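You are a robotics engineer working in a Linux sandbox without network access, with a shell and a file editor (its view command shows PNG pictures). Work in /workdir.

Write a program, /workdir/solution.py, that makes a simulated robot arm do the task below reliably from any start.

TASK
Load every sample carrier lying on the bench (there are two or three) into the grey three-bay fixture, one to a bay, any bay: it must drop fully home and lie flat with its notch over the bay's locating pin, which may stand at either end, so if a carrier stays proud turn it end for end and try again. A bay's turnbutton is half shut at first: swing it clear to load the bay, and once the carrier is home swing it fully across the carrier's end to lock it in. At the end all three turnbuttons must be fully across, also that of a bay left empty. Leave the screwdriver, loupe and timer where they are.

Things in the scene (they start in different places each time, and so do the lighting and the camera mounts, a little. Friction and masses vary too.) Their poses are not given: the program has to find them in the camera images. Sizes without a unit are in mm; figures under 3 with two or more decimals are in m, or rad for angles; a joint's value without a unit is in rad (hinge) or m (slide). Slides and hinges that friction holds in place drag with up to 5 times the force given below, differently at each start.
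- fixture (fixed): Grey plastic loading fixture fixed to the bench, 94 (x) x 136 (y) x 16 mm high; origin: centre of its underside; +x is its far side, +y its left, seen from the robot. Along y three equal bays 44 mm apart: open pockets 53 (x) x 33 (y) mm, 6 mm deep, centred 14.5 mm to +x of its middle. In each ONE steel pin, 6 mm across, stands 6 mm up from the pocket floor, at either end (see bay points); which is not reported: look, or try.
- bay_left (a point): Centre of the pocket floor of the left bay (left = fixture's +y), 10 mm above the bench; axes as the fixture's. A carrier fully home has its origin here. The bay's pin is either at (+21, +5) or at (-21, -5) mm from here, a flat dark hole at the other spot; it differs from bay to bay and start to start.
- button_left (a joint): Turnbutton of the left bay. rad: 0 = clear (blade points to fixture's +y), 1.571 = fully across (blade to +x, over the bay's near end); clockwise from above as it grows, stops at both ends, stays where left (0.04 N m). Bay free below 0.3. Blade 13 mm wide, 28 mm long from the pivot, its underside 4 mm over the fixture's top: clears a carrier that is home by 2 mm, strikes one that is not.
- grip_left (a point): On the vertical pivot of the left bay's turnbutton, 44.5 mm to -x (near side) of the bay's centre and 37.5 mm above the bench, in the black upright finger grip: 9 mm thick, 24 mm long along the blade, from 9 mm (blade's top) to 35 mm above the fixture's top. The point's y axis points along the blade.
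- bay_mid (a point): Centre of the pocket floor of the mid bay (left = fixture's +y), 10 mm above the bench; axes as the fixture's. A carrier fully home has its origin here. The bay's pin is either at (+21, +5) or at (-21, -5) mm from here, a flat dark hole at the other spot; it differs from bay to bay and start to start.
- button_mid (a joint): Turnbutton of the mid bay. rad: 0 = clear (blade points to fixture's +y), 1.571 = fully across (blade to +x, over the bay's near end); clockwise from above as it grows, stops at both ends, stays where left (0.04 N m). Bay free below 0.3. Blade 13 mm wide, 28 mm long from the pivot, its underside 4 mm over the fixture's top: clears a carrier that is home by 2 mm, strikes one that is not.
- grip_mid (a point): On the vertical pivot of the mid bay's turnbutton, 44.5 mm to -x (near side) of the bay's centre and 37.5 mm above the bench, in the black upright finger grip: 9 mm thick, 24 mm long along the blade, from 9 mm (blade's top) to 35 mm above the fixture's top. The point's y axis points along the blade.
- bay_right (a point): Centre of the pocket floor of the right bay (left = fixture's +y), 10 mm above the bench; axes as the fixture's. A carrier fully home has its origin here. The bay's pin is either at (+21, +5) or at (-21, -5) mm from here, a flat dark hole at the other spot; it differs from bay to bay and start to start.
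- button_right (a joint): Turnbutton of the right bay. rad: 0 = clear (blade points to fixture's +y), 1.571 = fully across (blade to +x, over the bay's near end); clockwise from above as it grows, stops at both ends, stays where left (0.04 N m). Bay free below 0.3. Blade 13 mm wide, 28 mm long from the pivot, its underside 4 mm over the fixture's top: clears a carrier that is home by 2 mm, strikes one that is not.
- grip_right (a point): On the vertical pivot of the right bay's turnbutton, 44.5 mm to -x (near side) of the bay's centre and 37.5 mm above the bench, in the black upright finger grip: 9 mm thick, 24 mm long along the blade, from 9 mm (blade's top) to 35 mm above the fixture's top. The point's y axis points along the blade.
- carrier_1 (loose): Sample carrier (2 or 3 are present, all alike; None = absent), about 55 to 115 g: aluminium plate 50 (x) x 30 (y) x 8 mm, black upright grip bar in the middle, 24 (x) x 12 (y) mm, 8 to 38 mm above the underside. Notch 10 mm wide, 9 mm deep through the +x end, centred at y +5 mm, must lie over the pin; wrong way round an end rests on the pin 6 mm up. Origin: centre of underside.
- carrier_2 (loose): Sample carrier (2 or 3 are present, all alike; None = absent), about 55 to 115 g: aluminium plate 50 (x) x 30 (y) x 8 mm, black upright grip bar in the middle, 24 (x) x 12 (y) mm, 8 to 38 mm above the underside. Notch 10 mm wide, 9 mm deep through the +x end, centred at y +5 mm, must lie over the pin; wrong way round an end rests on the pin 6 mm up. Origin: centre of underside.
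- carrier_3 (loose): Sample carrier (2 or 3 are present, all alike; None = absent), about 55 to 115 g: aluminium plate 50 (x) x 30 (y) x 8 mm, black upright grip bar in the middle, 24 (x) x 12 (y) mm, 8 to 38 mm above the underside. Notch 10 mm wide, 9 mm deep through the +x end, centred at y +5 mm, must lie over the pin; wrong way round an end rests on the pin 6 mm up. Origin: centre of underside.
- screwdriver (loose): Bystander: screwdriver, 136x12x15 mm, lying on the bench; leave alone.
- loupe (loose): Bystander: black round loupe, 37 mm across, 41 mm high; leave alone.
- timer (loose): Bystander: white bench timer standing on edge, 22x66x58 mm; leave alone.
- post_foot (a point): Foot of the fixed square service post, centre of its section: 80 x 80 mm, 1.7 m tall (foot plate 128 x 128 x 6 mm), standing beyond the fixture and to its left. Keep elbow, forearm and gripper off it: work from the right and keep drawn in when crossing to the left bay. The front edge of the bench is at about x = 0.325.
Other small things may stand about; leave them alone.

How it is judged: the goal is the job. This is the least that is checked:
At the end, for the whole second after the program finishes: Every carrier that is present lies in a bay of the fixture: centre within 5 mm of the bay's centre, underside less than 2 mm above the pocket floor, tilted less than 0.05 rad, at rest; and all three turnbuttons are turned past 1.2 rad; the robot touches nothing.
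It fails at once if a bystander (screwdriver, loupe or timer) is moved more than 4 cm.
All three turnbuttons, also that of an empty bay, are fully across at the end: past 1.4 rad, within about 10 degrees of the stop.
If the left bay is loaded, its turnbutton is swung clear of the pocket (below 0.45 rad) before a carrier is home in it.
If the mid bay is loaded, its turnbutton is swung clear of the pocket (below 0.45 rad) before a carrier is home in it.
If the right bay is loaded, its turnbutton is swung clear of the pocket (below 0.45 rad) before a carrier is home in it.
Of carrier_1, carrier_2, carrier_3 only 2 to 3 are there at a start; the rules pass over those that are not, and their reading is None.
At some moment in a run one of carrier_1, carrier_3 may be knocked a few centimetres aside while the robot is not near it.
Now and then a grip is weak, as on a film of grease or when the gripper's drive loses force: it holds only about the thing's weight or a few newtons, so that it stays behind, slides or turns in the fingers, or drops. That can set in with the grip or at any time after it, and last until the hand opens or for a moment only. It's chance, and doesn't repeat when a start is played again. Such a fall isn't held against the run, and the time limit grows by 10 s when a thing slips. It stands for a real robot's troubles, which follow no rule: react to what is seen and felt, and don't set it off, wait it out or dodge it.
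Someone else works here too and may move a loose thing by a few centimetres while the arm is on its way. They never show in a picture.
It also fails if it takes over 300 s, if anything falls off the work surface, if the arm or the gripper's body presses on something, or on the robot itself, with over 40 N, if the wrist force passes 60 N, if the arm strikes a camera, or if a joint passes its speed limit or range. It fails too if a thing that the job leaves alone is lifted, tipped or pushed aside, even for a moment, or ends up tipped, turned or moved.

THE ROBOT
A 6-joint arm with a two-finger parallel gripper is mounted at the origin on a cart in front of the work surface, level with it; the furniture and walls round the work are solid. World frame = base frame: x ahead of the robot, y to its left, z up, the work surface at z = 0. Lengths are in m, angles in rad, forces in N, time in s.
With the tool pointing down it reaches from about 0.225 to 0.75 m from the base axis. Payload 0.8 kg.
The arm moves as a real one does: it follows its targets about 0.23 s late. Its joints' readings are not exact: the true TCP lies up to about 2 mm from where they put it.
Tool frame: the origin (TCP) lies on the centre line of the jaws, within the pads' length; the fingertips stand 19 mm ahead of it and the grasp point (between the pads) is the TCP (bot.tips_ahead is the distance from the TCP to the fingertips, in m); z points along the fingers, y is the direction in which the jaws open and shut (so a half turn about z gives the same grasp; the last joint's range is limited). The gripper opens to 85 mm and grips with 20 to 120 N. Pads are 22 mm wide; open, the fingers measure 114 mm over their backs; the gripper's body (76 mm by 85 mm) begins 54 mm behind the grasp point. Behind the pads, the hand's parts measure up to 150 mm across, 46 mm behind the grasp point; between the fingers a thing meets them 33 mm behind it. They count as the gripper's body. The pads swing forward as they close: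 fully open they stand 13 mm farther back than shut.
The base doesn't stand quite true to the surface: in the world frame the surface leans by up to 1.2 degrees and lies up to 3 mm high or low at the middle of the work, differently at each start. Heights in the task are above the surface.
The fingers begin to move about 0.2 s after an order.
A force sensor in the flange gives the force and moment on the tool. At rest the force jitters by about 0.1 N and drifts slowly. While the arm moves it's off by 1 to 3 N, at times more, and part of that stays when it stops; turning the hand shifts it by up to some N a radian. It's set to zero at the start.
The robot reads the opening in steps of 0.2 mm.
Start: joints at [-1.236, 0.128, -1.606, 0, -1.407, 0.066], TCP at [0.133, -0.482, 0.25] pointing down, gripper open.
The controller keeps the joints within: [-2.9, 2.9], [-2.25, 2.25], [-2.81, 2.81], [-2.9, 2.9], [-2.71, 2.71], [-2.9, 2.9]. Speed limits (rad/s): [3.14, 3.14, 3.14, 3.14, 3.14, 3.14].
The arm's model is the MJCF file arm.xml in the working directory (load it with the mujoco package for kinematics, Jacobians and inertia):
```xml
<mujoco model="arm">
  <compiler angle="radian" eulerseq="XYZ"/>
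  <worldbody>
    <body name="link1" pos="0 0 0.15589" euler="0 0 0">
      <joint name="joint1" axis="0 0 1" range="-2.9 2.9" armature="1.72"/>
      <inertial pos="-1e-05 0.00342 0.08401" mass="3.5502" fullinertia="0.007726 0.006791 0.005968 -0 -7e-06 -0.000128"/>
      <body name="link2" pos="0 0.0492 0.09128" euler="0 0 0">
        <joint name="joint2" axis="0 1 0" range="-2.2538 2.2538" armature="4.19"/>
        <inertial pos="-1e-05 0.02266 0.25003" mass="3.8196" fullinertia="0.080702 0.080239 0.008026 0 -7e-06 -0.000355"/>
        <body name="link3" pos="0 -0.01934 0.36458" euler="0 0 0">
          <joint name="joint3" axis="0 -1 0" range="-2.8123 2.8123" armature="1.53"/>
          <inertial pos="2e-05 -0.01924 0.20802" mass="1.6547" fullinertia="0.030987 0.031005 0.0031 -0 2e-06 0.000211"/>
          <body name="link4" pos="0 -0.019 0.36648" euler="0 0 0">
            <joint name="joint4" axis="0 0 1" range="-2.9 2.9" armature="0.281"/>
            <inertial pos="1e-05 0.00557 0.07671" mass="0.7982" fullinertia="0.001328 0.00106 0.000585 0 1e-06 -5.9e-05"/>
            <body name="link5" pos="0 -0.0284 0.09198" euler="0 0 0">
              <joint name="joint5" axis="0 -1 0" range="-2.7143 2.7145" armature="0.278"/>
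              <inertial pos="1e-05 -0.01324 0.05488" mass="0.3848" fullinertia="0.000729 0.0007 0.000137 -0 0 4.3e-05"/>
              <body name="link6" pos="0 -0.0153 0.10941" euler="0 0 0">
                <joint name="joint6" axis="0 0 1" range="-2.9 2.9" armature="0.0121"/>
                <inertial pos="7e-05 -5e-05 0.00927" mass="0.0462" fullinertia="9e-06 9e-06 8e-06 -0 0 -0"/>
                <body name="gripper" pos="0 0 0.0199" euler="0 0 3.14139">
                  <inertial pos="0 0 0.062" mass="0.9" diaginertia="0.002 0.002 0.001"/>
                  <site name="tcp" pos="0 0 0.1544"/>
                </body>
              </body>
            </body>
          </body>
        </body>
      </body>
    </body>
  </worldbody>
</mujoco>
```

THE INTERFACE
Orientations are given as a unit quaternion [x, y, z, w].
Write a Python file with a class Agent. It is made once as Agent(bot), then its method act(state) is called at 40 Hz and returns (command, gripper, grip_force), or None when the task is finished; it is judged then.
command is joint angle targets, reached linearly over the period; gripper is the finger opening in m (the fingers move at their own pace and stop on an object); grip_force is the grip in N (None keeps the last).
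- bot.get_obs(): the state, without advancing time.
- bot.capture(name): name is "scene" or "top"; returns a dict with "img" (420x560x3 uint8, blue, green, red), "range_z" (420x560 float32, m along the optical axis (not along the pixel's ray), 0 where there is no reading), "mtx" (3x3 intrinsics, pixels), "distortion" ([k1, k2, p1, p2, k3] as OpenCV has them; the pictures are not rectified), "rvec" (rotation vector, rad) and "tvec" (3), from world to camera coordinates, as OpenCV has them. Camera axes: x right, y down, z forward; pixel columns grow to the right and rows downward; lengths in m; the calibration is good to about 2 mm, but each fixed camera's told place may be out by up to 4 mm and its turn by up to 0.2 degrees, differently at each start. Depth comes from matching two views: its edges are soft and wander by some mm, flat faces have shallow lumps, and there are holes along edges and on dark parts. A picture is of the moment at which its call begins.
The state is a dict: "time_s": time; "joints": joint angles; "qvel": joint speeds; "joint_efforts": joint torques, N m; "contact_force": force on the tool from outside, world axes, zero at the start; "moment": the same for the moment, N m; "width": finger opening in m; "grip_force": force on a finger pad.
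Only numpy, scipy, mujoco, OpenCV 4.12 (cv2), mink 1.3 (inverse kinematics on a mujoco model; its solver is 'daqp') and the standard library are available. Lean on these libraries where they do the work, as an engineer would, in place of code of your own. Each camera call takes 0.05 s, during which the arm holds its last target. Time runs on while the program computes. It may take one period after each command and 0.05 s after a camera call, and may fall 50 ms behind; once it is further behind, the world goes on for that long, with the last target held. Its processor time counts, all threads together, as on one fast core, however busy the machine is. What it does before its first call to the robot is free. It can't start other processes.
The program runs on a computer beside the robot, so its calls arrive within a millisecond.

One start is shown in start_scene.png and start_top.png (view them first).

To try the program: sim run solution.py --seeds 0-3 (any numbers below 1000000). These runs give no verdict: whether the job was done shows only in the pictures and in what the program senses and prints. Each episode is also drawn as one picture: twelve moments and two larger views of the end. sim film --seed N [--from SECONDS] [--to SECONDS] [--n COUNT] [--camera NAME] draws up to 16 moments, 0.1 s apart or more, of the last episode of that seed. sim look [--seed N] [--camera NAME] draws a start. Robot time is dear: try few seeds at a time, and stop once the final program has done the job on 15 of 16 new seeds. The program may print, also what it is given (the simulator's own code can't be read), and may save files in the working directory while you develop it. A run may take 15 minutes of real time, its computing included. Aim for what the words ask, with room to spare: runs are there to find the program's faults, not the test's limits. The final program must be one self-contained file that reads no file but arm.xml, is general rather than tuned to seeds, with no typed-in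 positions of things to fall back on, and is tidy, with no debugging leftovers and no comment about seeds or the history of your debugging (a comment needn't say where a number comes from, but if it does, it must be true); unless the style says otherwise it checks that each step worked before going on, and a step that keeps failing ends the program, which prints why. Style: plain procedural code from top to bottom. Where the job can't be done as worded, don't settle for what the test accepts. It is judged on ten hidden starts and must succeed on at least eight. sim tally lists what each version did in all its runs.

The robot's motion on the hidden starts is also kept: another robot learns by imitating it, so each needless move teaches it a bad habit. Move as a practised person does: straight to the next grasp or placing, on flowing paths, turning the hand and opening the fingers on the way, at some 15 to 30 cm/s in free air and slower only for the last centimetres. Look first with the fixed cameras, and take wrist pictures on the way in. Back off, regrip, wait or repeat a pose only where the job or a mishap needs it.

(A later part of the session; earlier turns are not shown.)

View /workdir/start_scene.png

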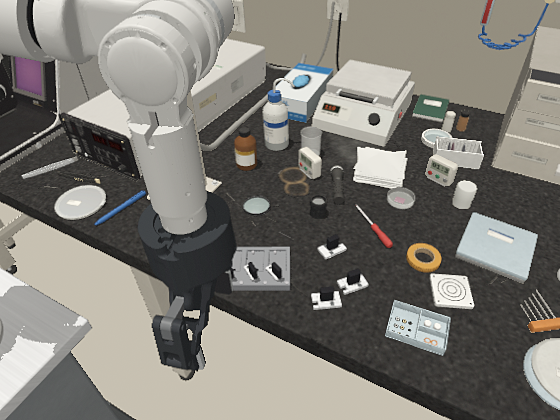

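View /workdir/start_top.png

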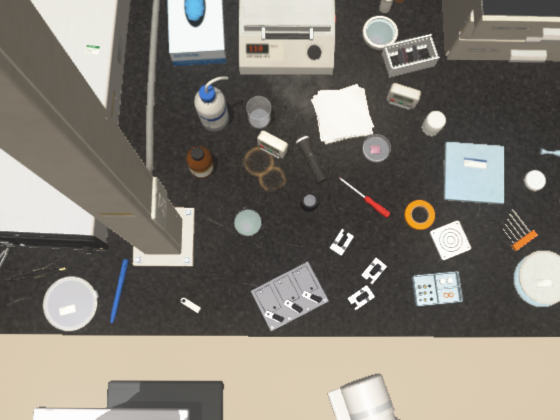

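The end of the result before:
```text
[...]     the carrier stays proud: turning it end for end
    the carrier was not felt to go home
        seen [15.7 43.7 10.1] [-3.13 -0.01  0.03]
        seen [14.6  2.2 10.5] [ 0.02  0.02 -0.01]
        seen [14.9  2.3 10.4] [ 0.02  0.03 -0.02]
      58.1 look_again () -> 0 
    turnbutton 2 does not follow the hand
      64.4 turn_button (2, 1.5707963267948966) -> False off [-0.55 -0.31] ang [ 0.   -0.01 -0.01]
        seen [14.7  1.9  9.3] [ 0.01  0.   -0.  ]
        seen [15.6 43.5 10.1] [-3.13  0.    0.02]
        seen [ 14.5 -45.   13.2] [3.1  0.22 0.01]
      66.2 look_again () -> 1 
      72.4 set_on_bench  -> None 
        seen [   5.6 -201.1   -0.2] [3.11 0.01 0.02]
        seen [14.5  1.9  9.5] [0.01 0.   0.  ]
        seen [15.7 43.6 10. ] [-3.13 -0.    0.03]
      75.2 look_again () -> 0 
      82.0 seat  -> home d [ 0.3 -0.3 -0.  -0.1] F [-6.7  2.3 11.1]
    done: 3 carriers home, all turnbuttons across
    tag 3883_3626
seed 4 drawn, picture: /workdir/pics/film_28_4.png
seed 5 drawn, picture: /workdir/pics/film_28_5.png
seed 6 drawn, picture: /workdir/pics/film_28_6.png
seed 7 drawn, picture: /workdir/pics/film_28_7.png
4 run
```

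```bash
cd /workdir; mkdir -p keep; for t in 3875_3734 3884_3655 3861_3811 3883_3626; do cp logs/${t}_v.pkl keep/a_$t.pkl; cp logs/$t.pkl keep/aL_$t.pkl; done
cat > t4.py <<'E'
import pickle,sys,cv2,numpy as np,solution as S
def pairs(V):
    return [(V[i][1],V[i][2],V[i+1][2]) for i in range(2,len(V)-2) if V[i][0]=='top']
def pic(v): return cv2.resize(cv2.getRectSubPix(v.grey,(100,90),tuple(S.project(v,np.array([.40,-.41,.02])))),None,fx=4,fy=4,interpolation=cv2.INTER_CUBIC)
if __name__=='__main__':
  ims=[]
  for tag,ks in (('3875_3734',(0,2)),('3884_3655',(2,3)),('3883_3626',(0,3,4)),('3861_3811',(0,))):
    V,site=pickle.load(open(f'keep/a_{tag}.pkl','rb'));P=pairs(V)
    for k in ks: ims+=[pic(P[k][1]),pic(P[k][2])]
  cv2.imwrite('b.png',np.clip(np.vstack([np.hstack(ims[i:i+4]) for i in range(0,len(ims),4)]),0,255).astype(np.uint8))
E
python t4.py; python pl.py logs/3883_3626.pkl 11 18 a.png
```

View /workdir/b.png

View /workdir/a.png

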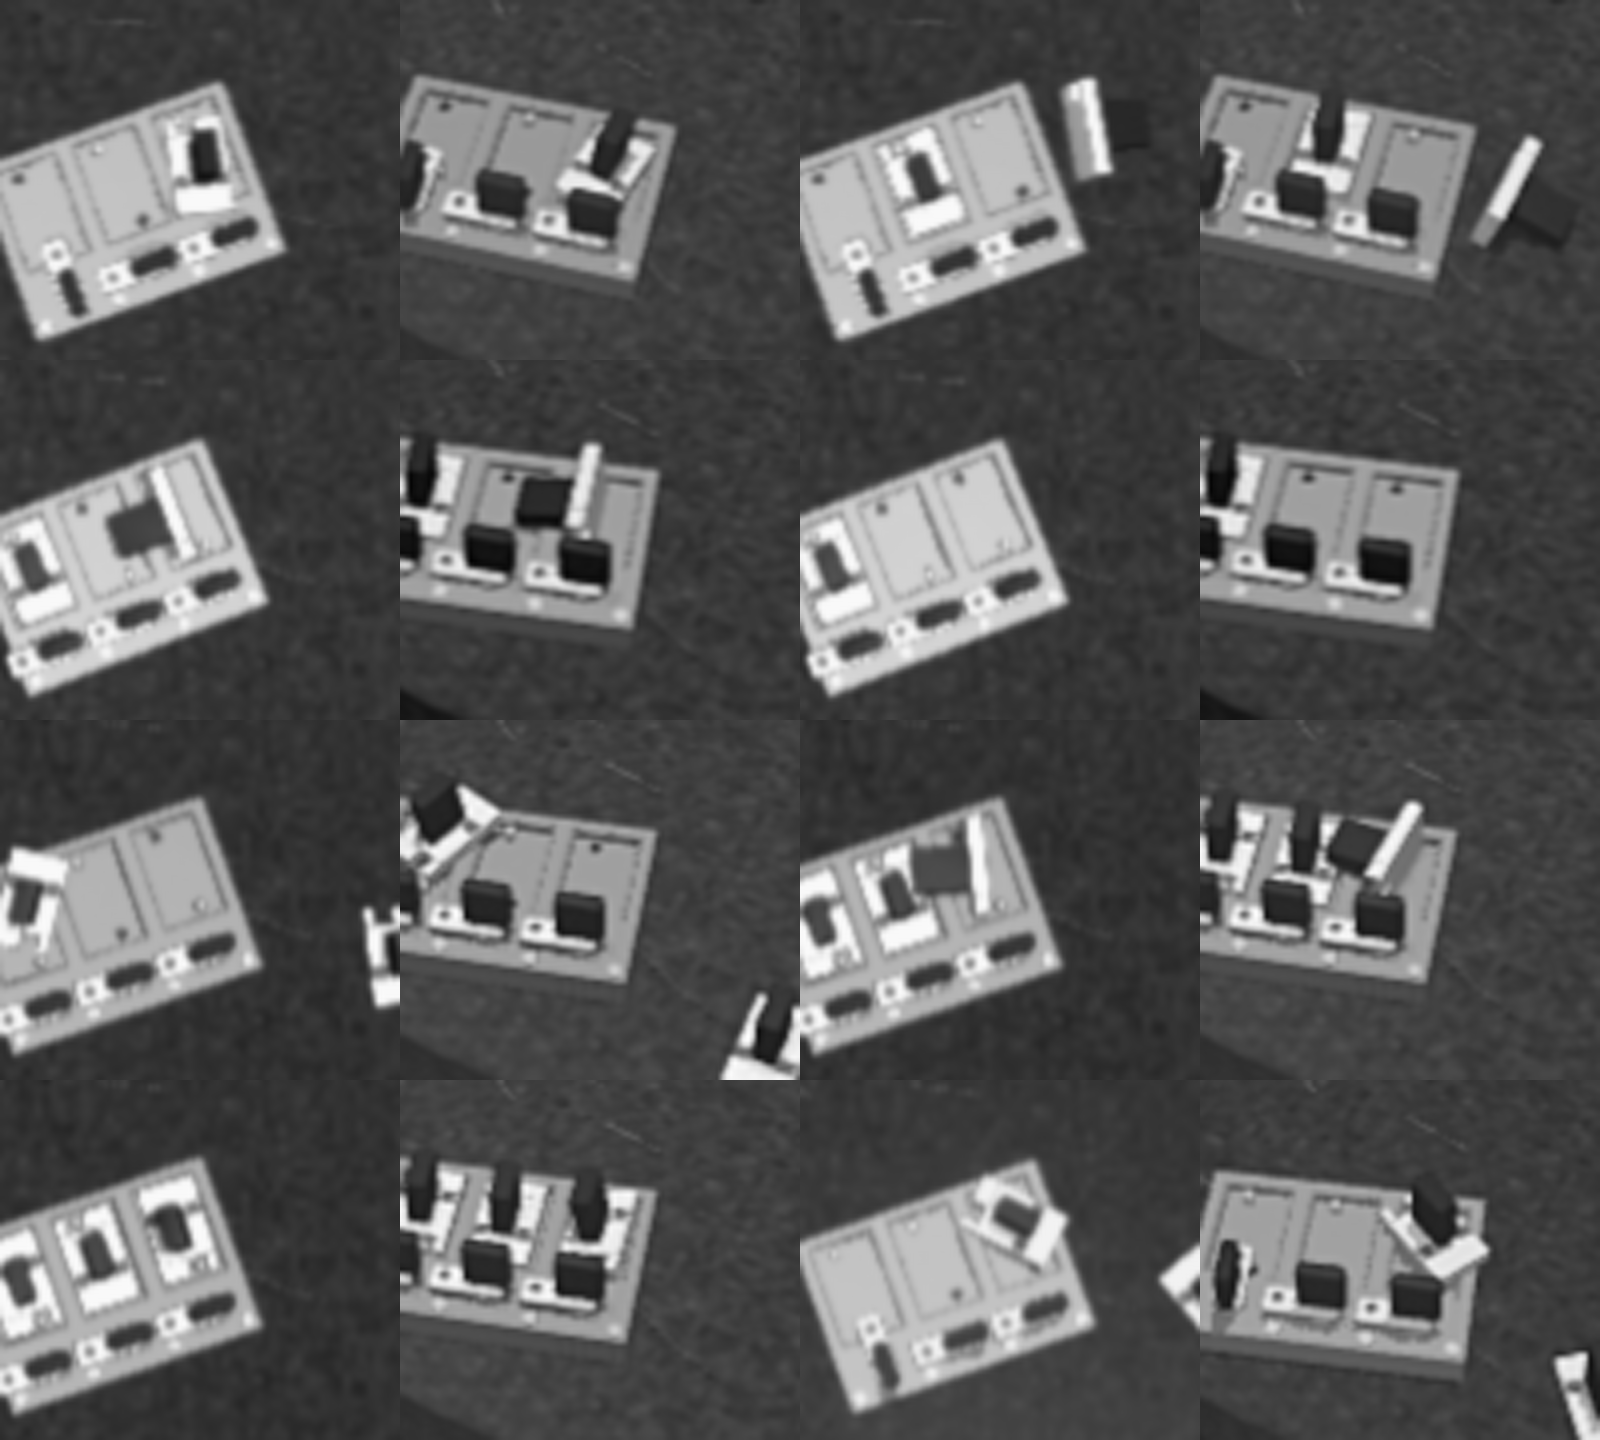

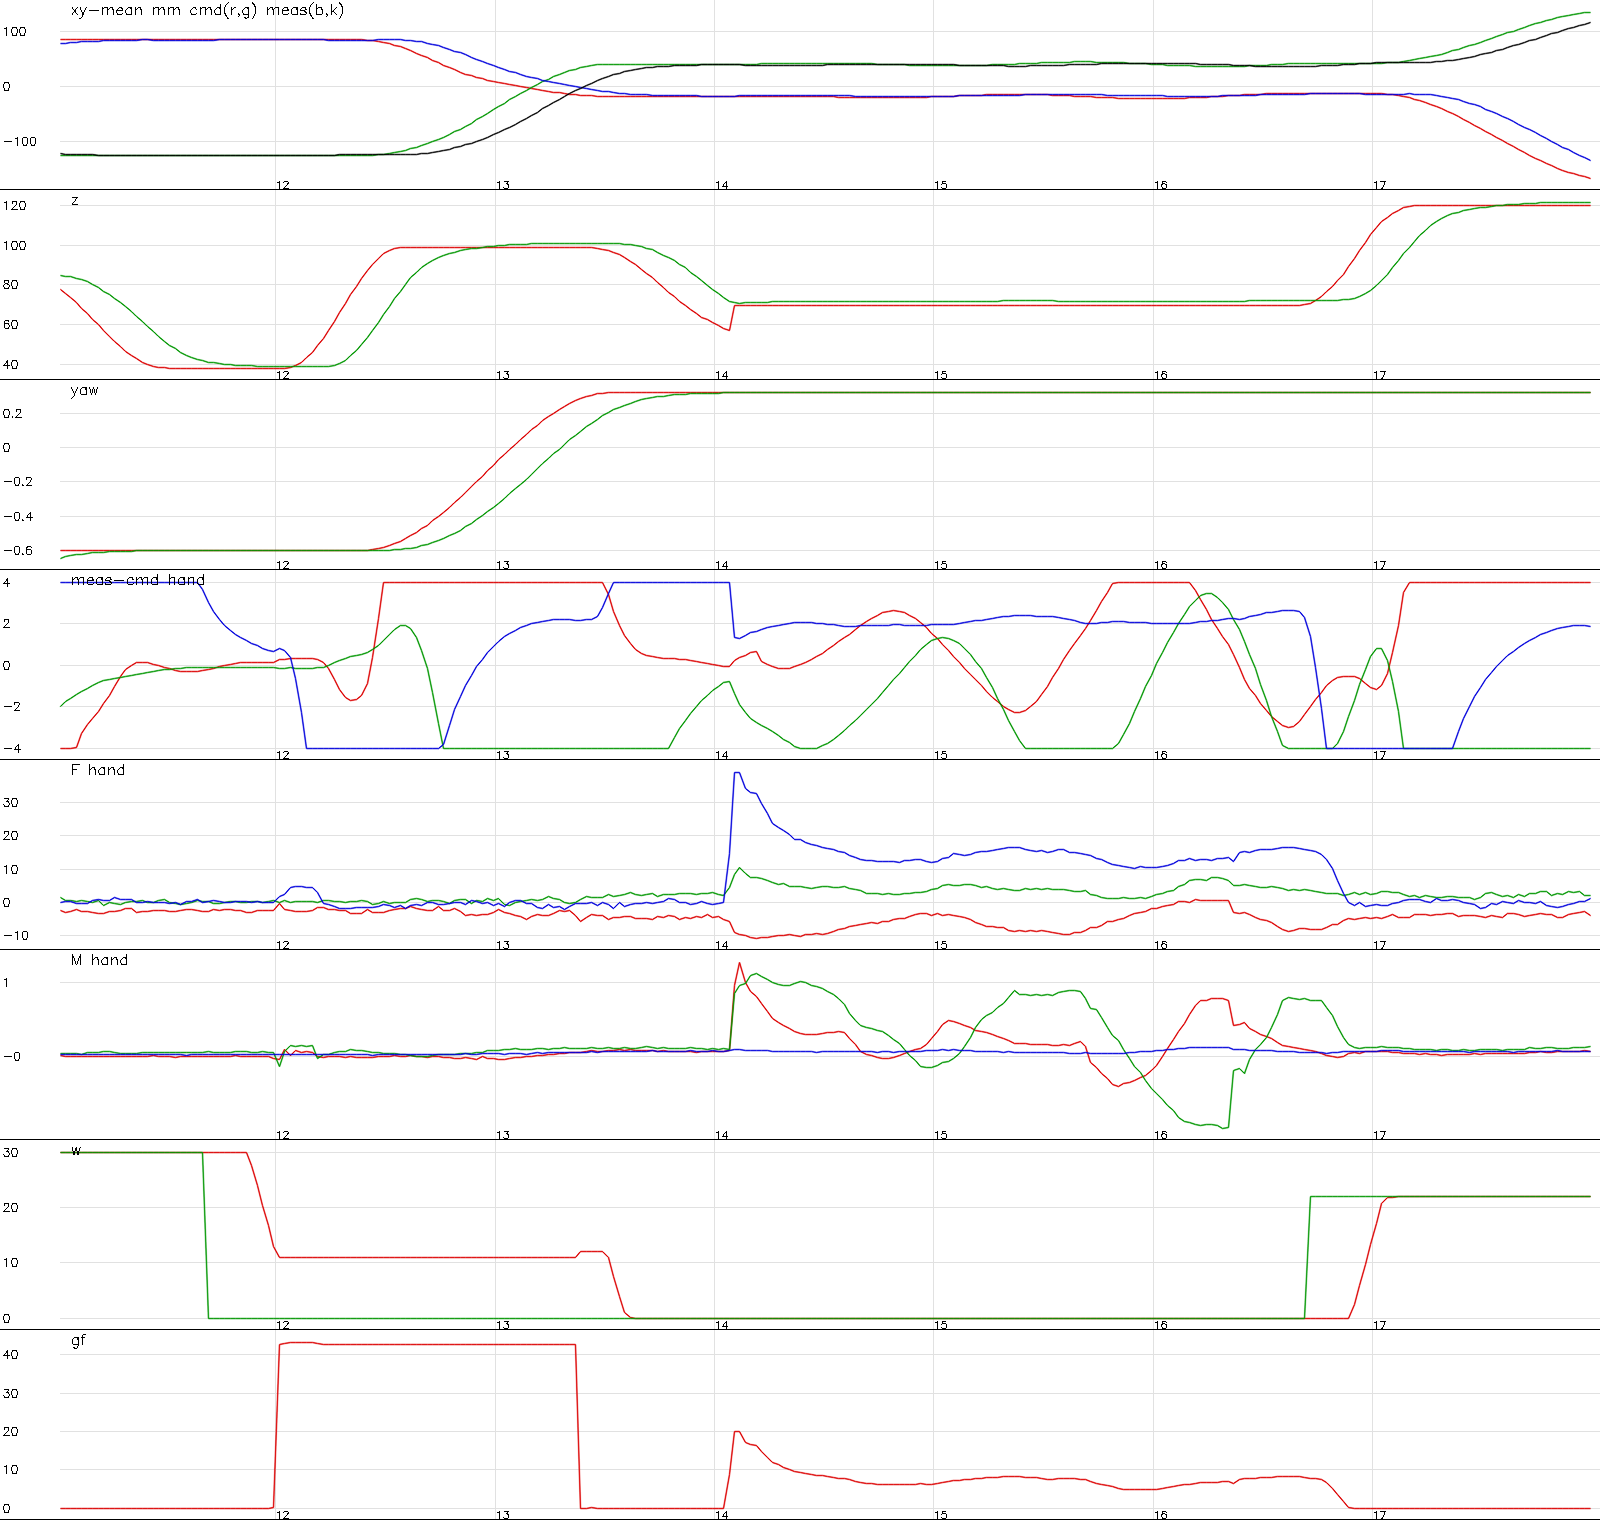

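```bash
cd /workdir; python pl.py logs/3884_3655.pkl 37 48 a.png
```

View /workdir/a.png

View /workdir/pics/film_28_5.png

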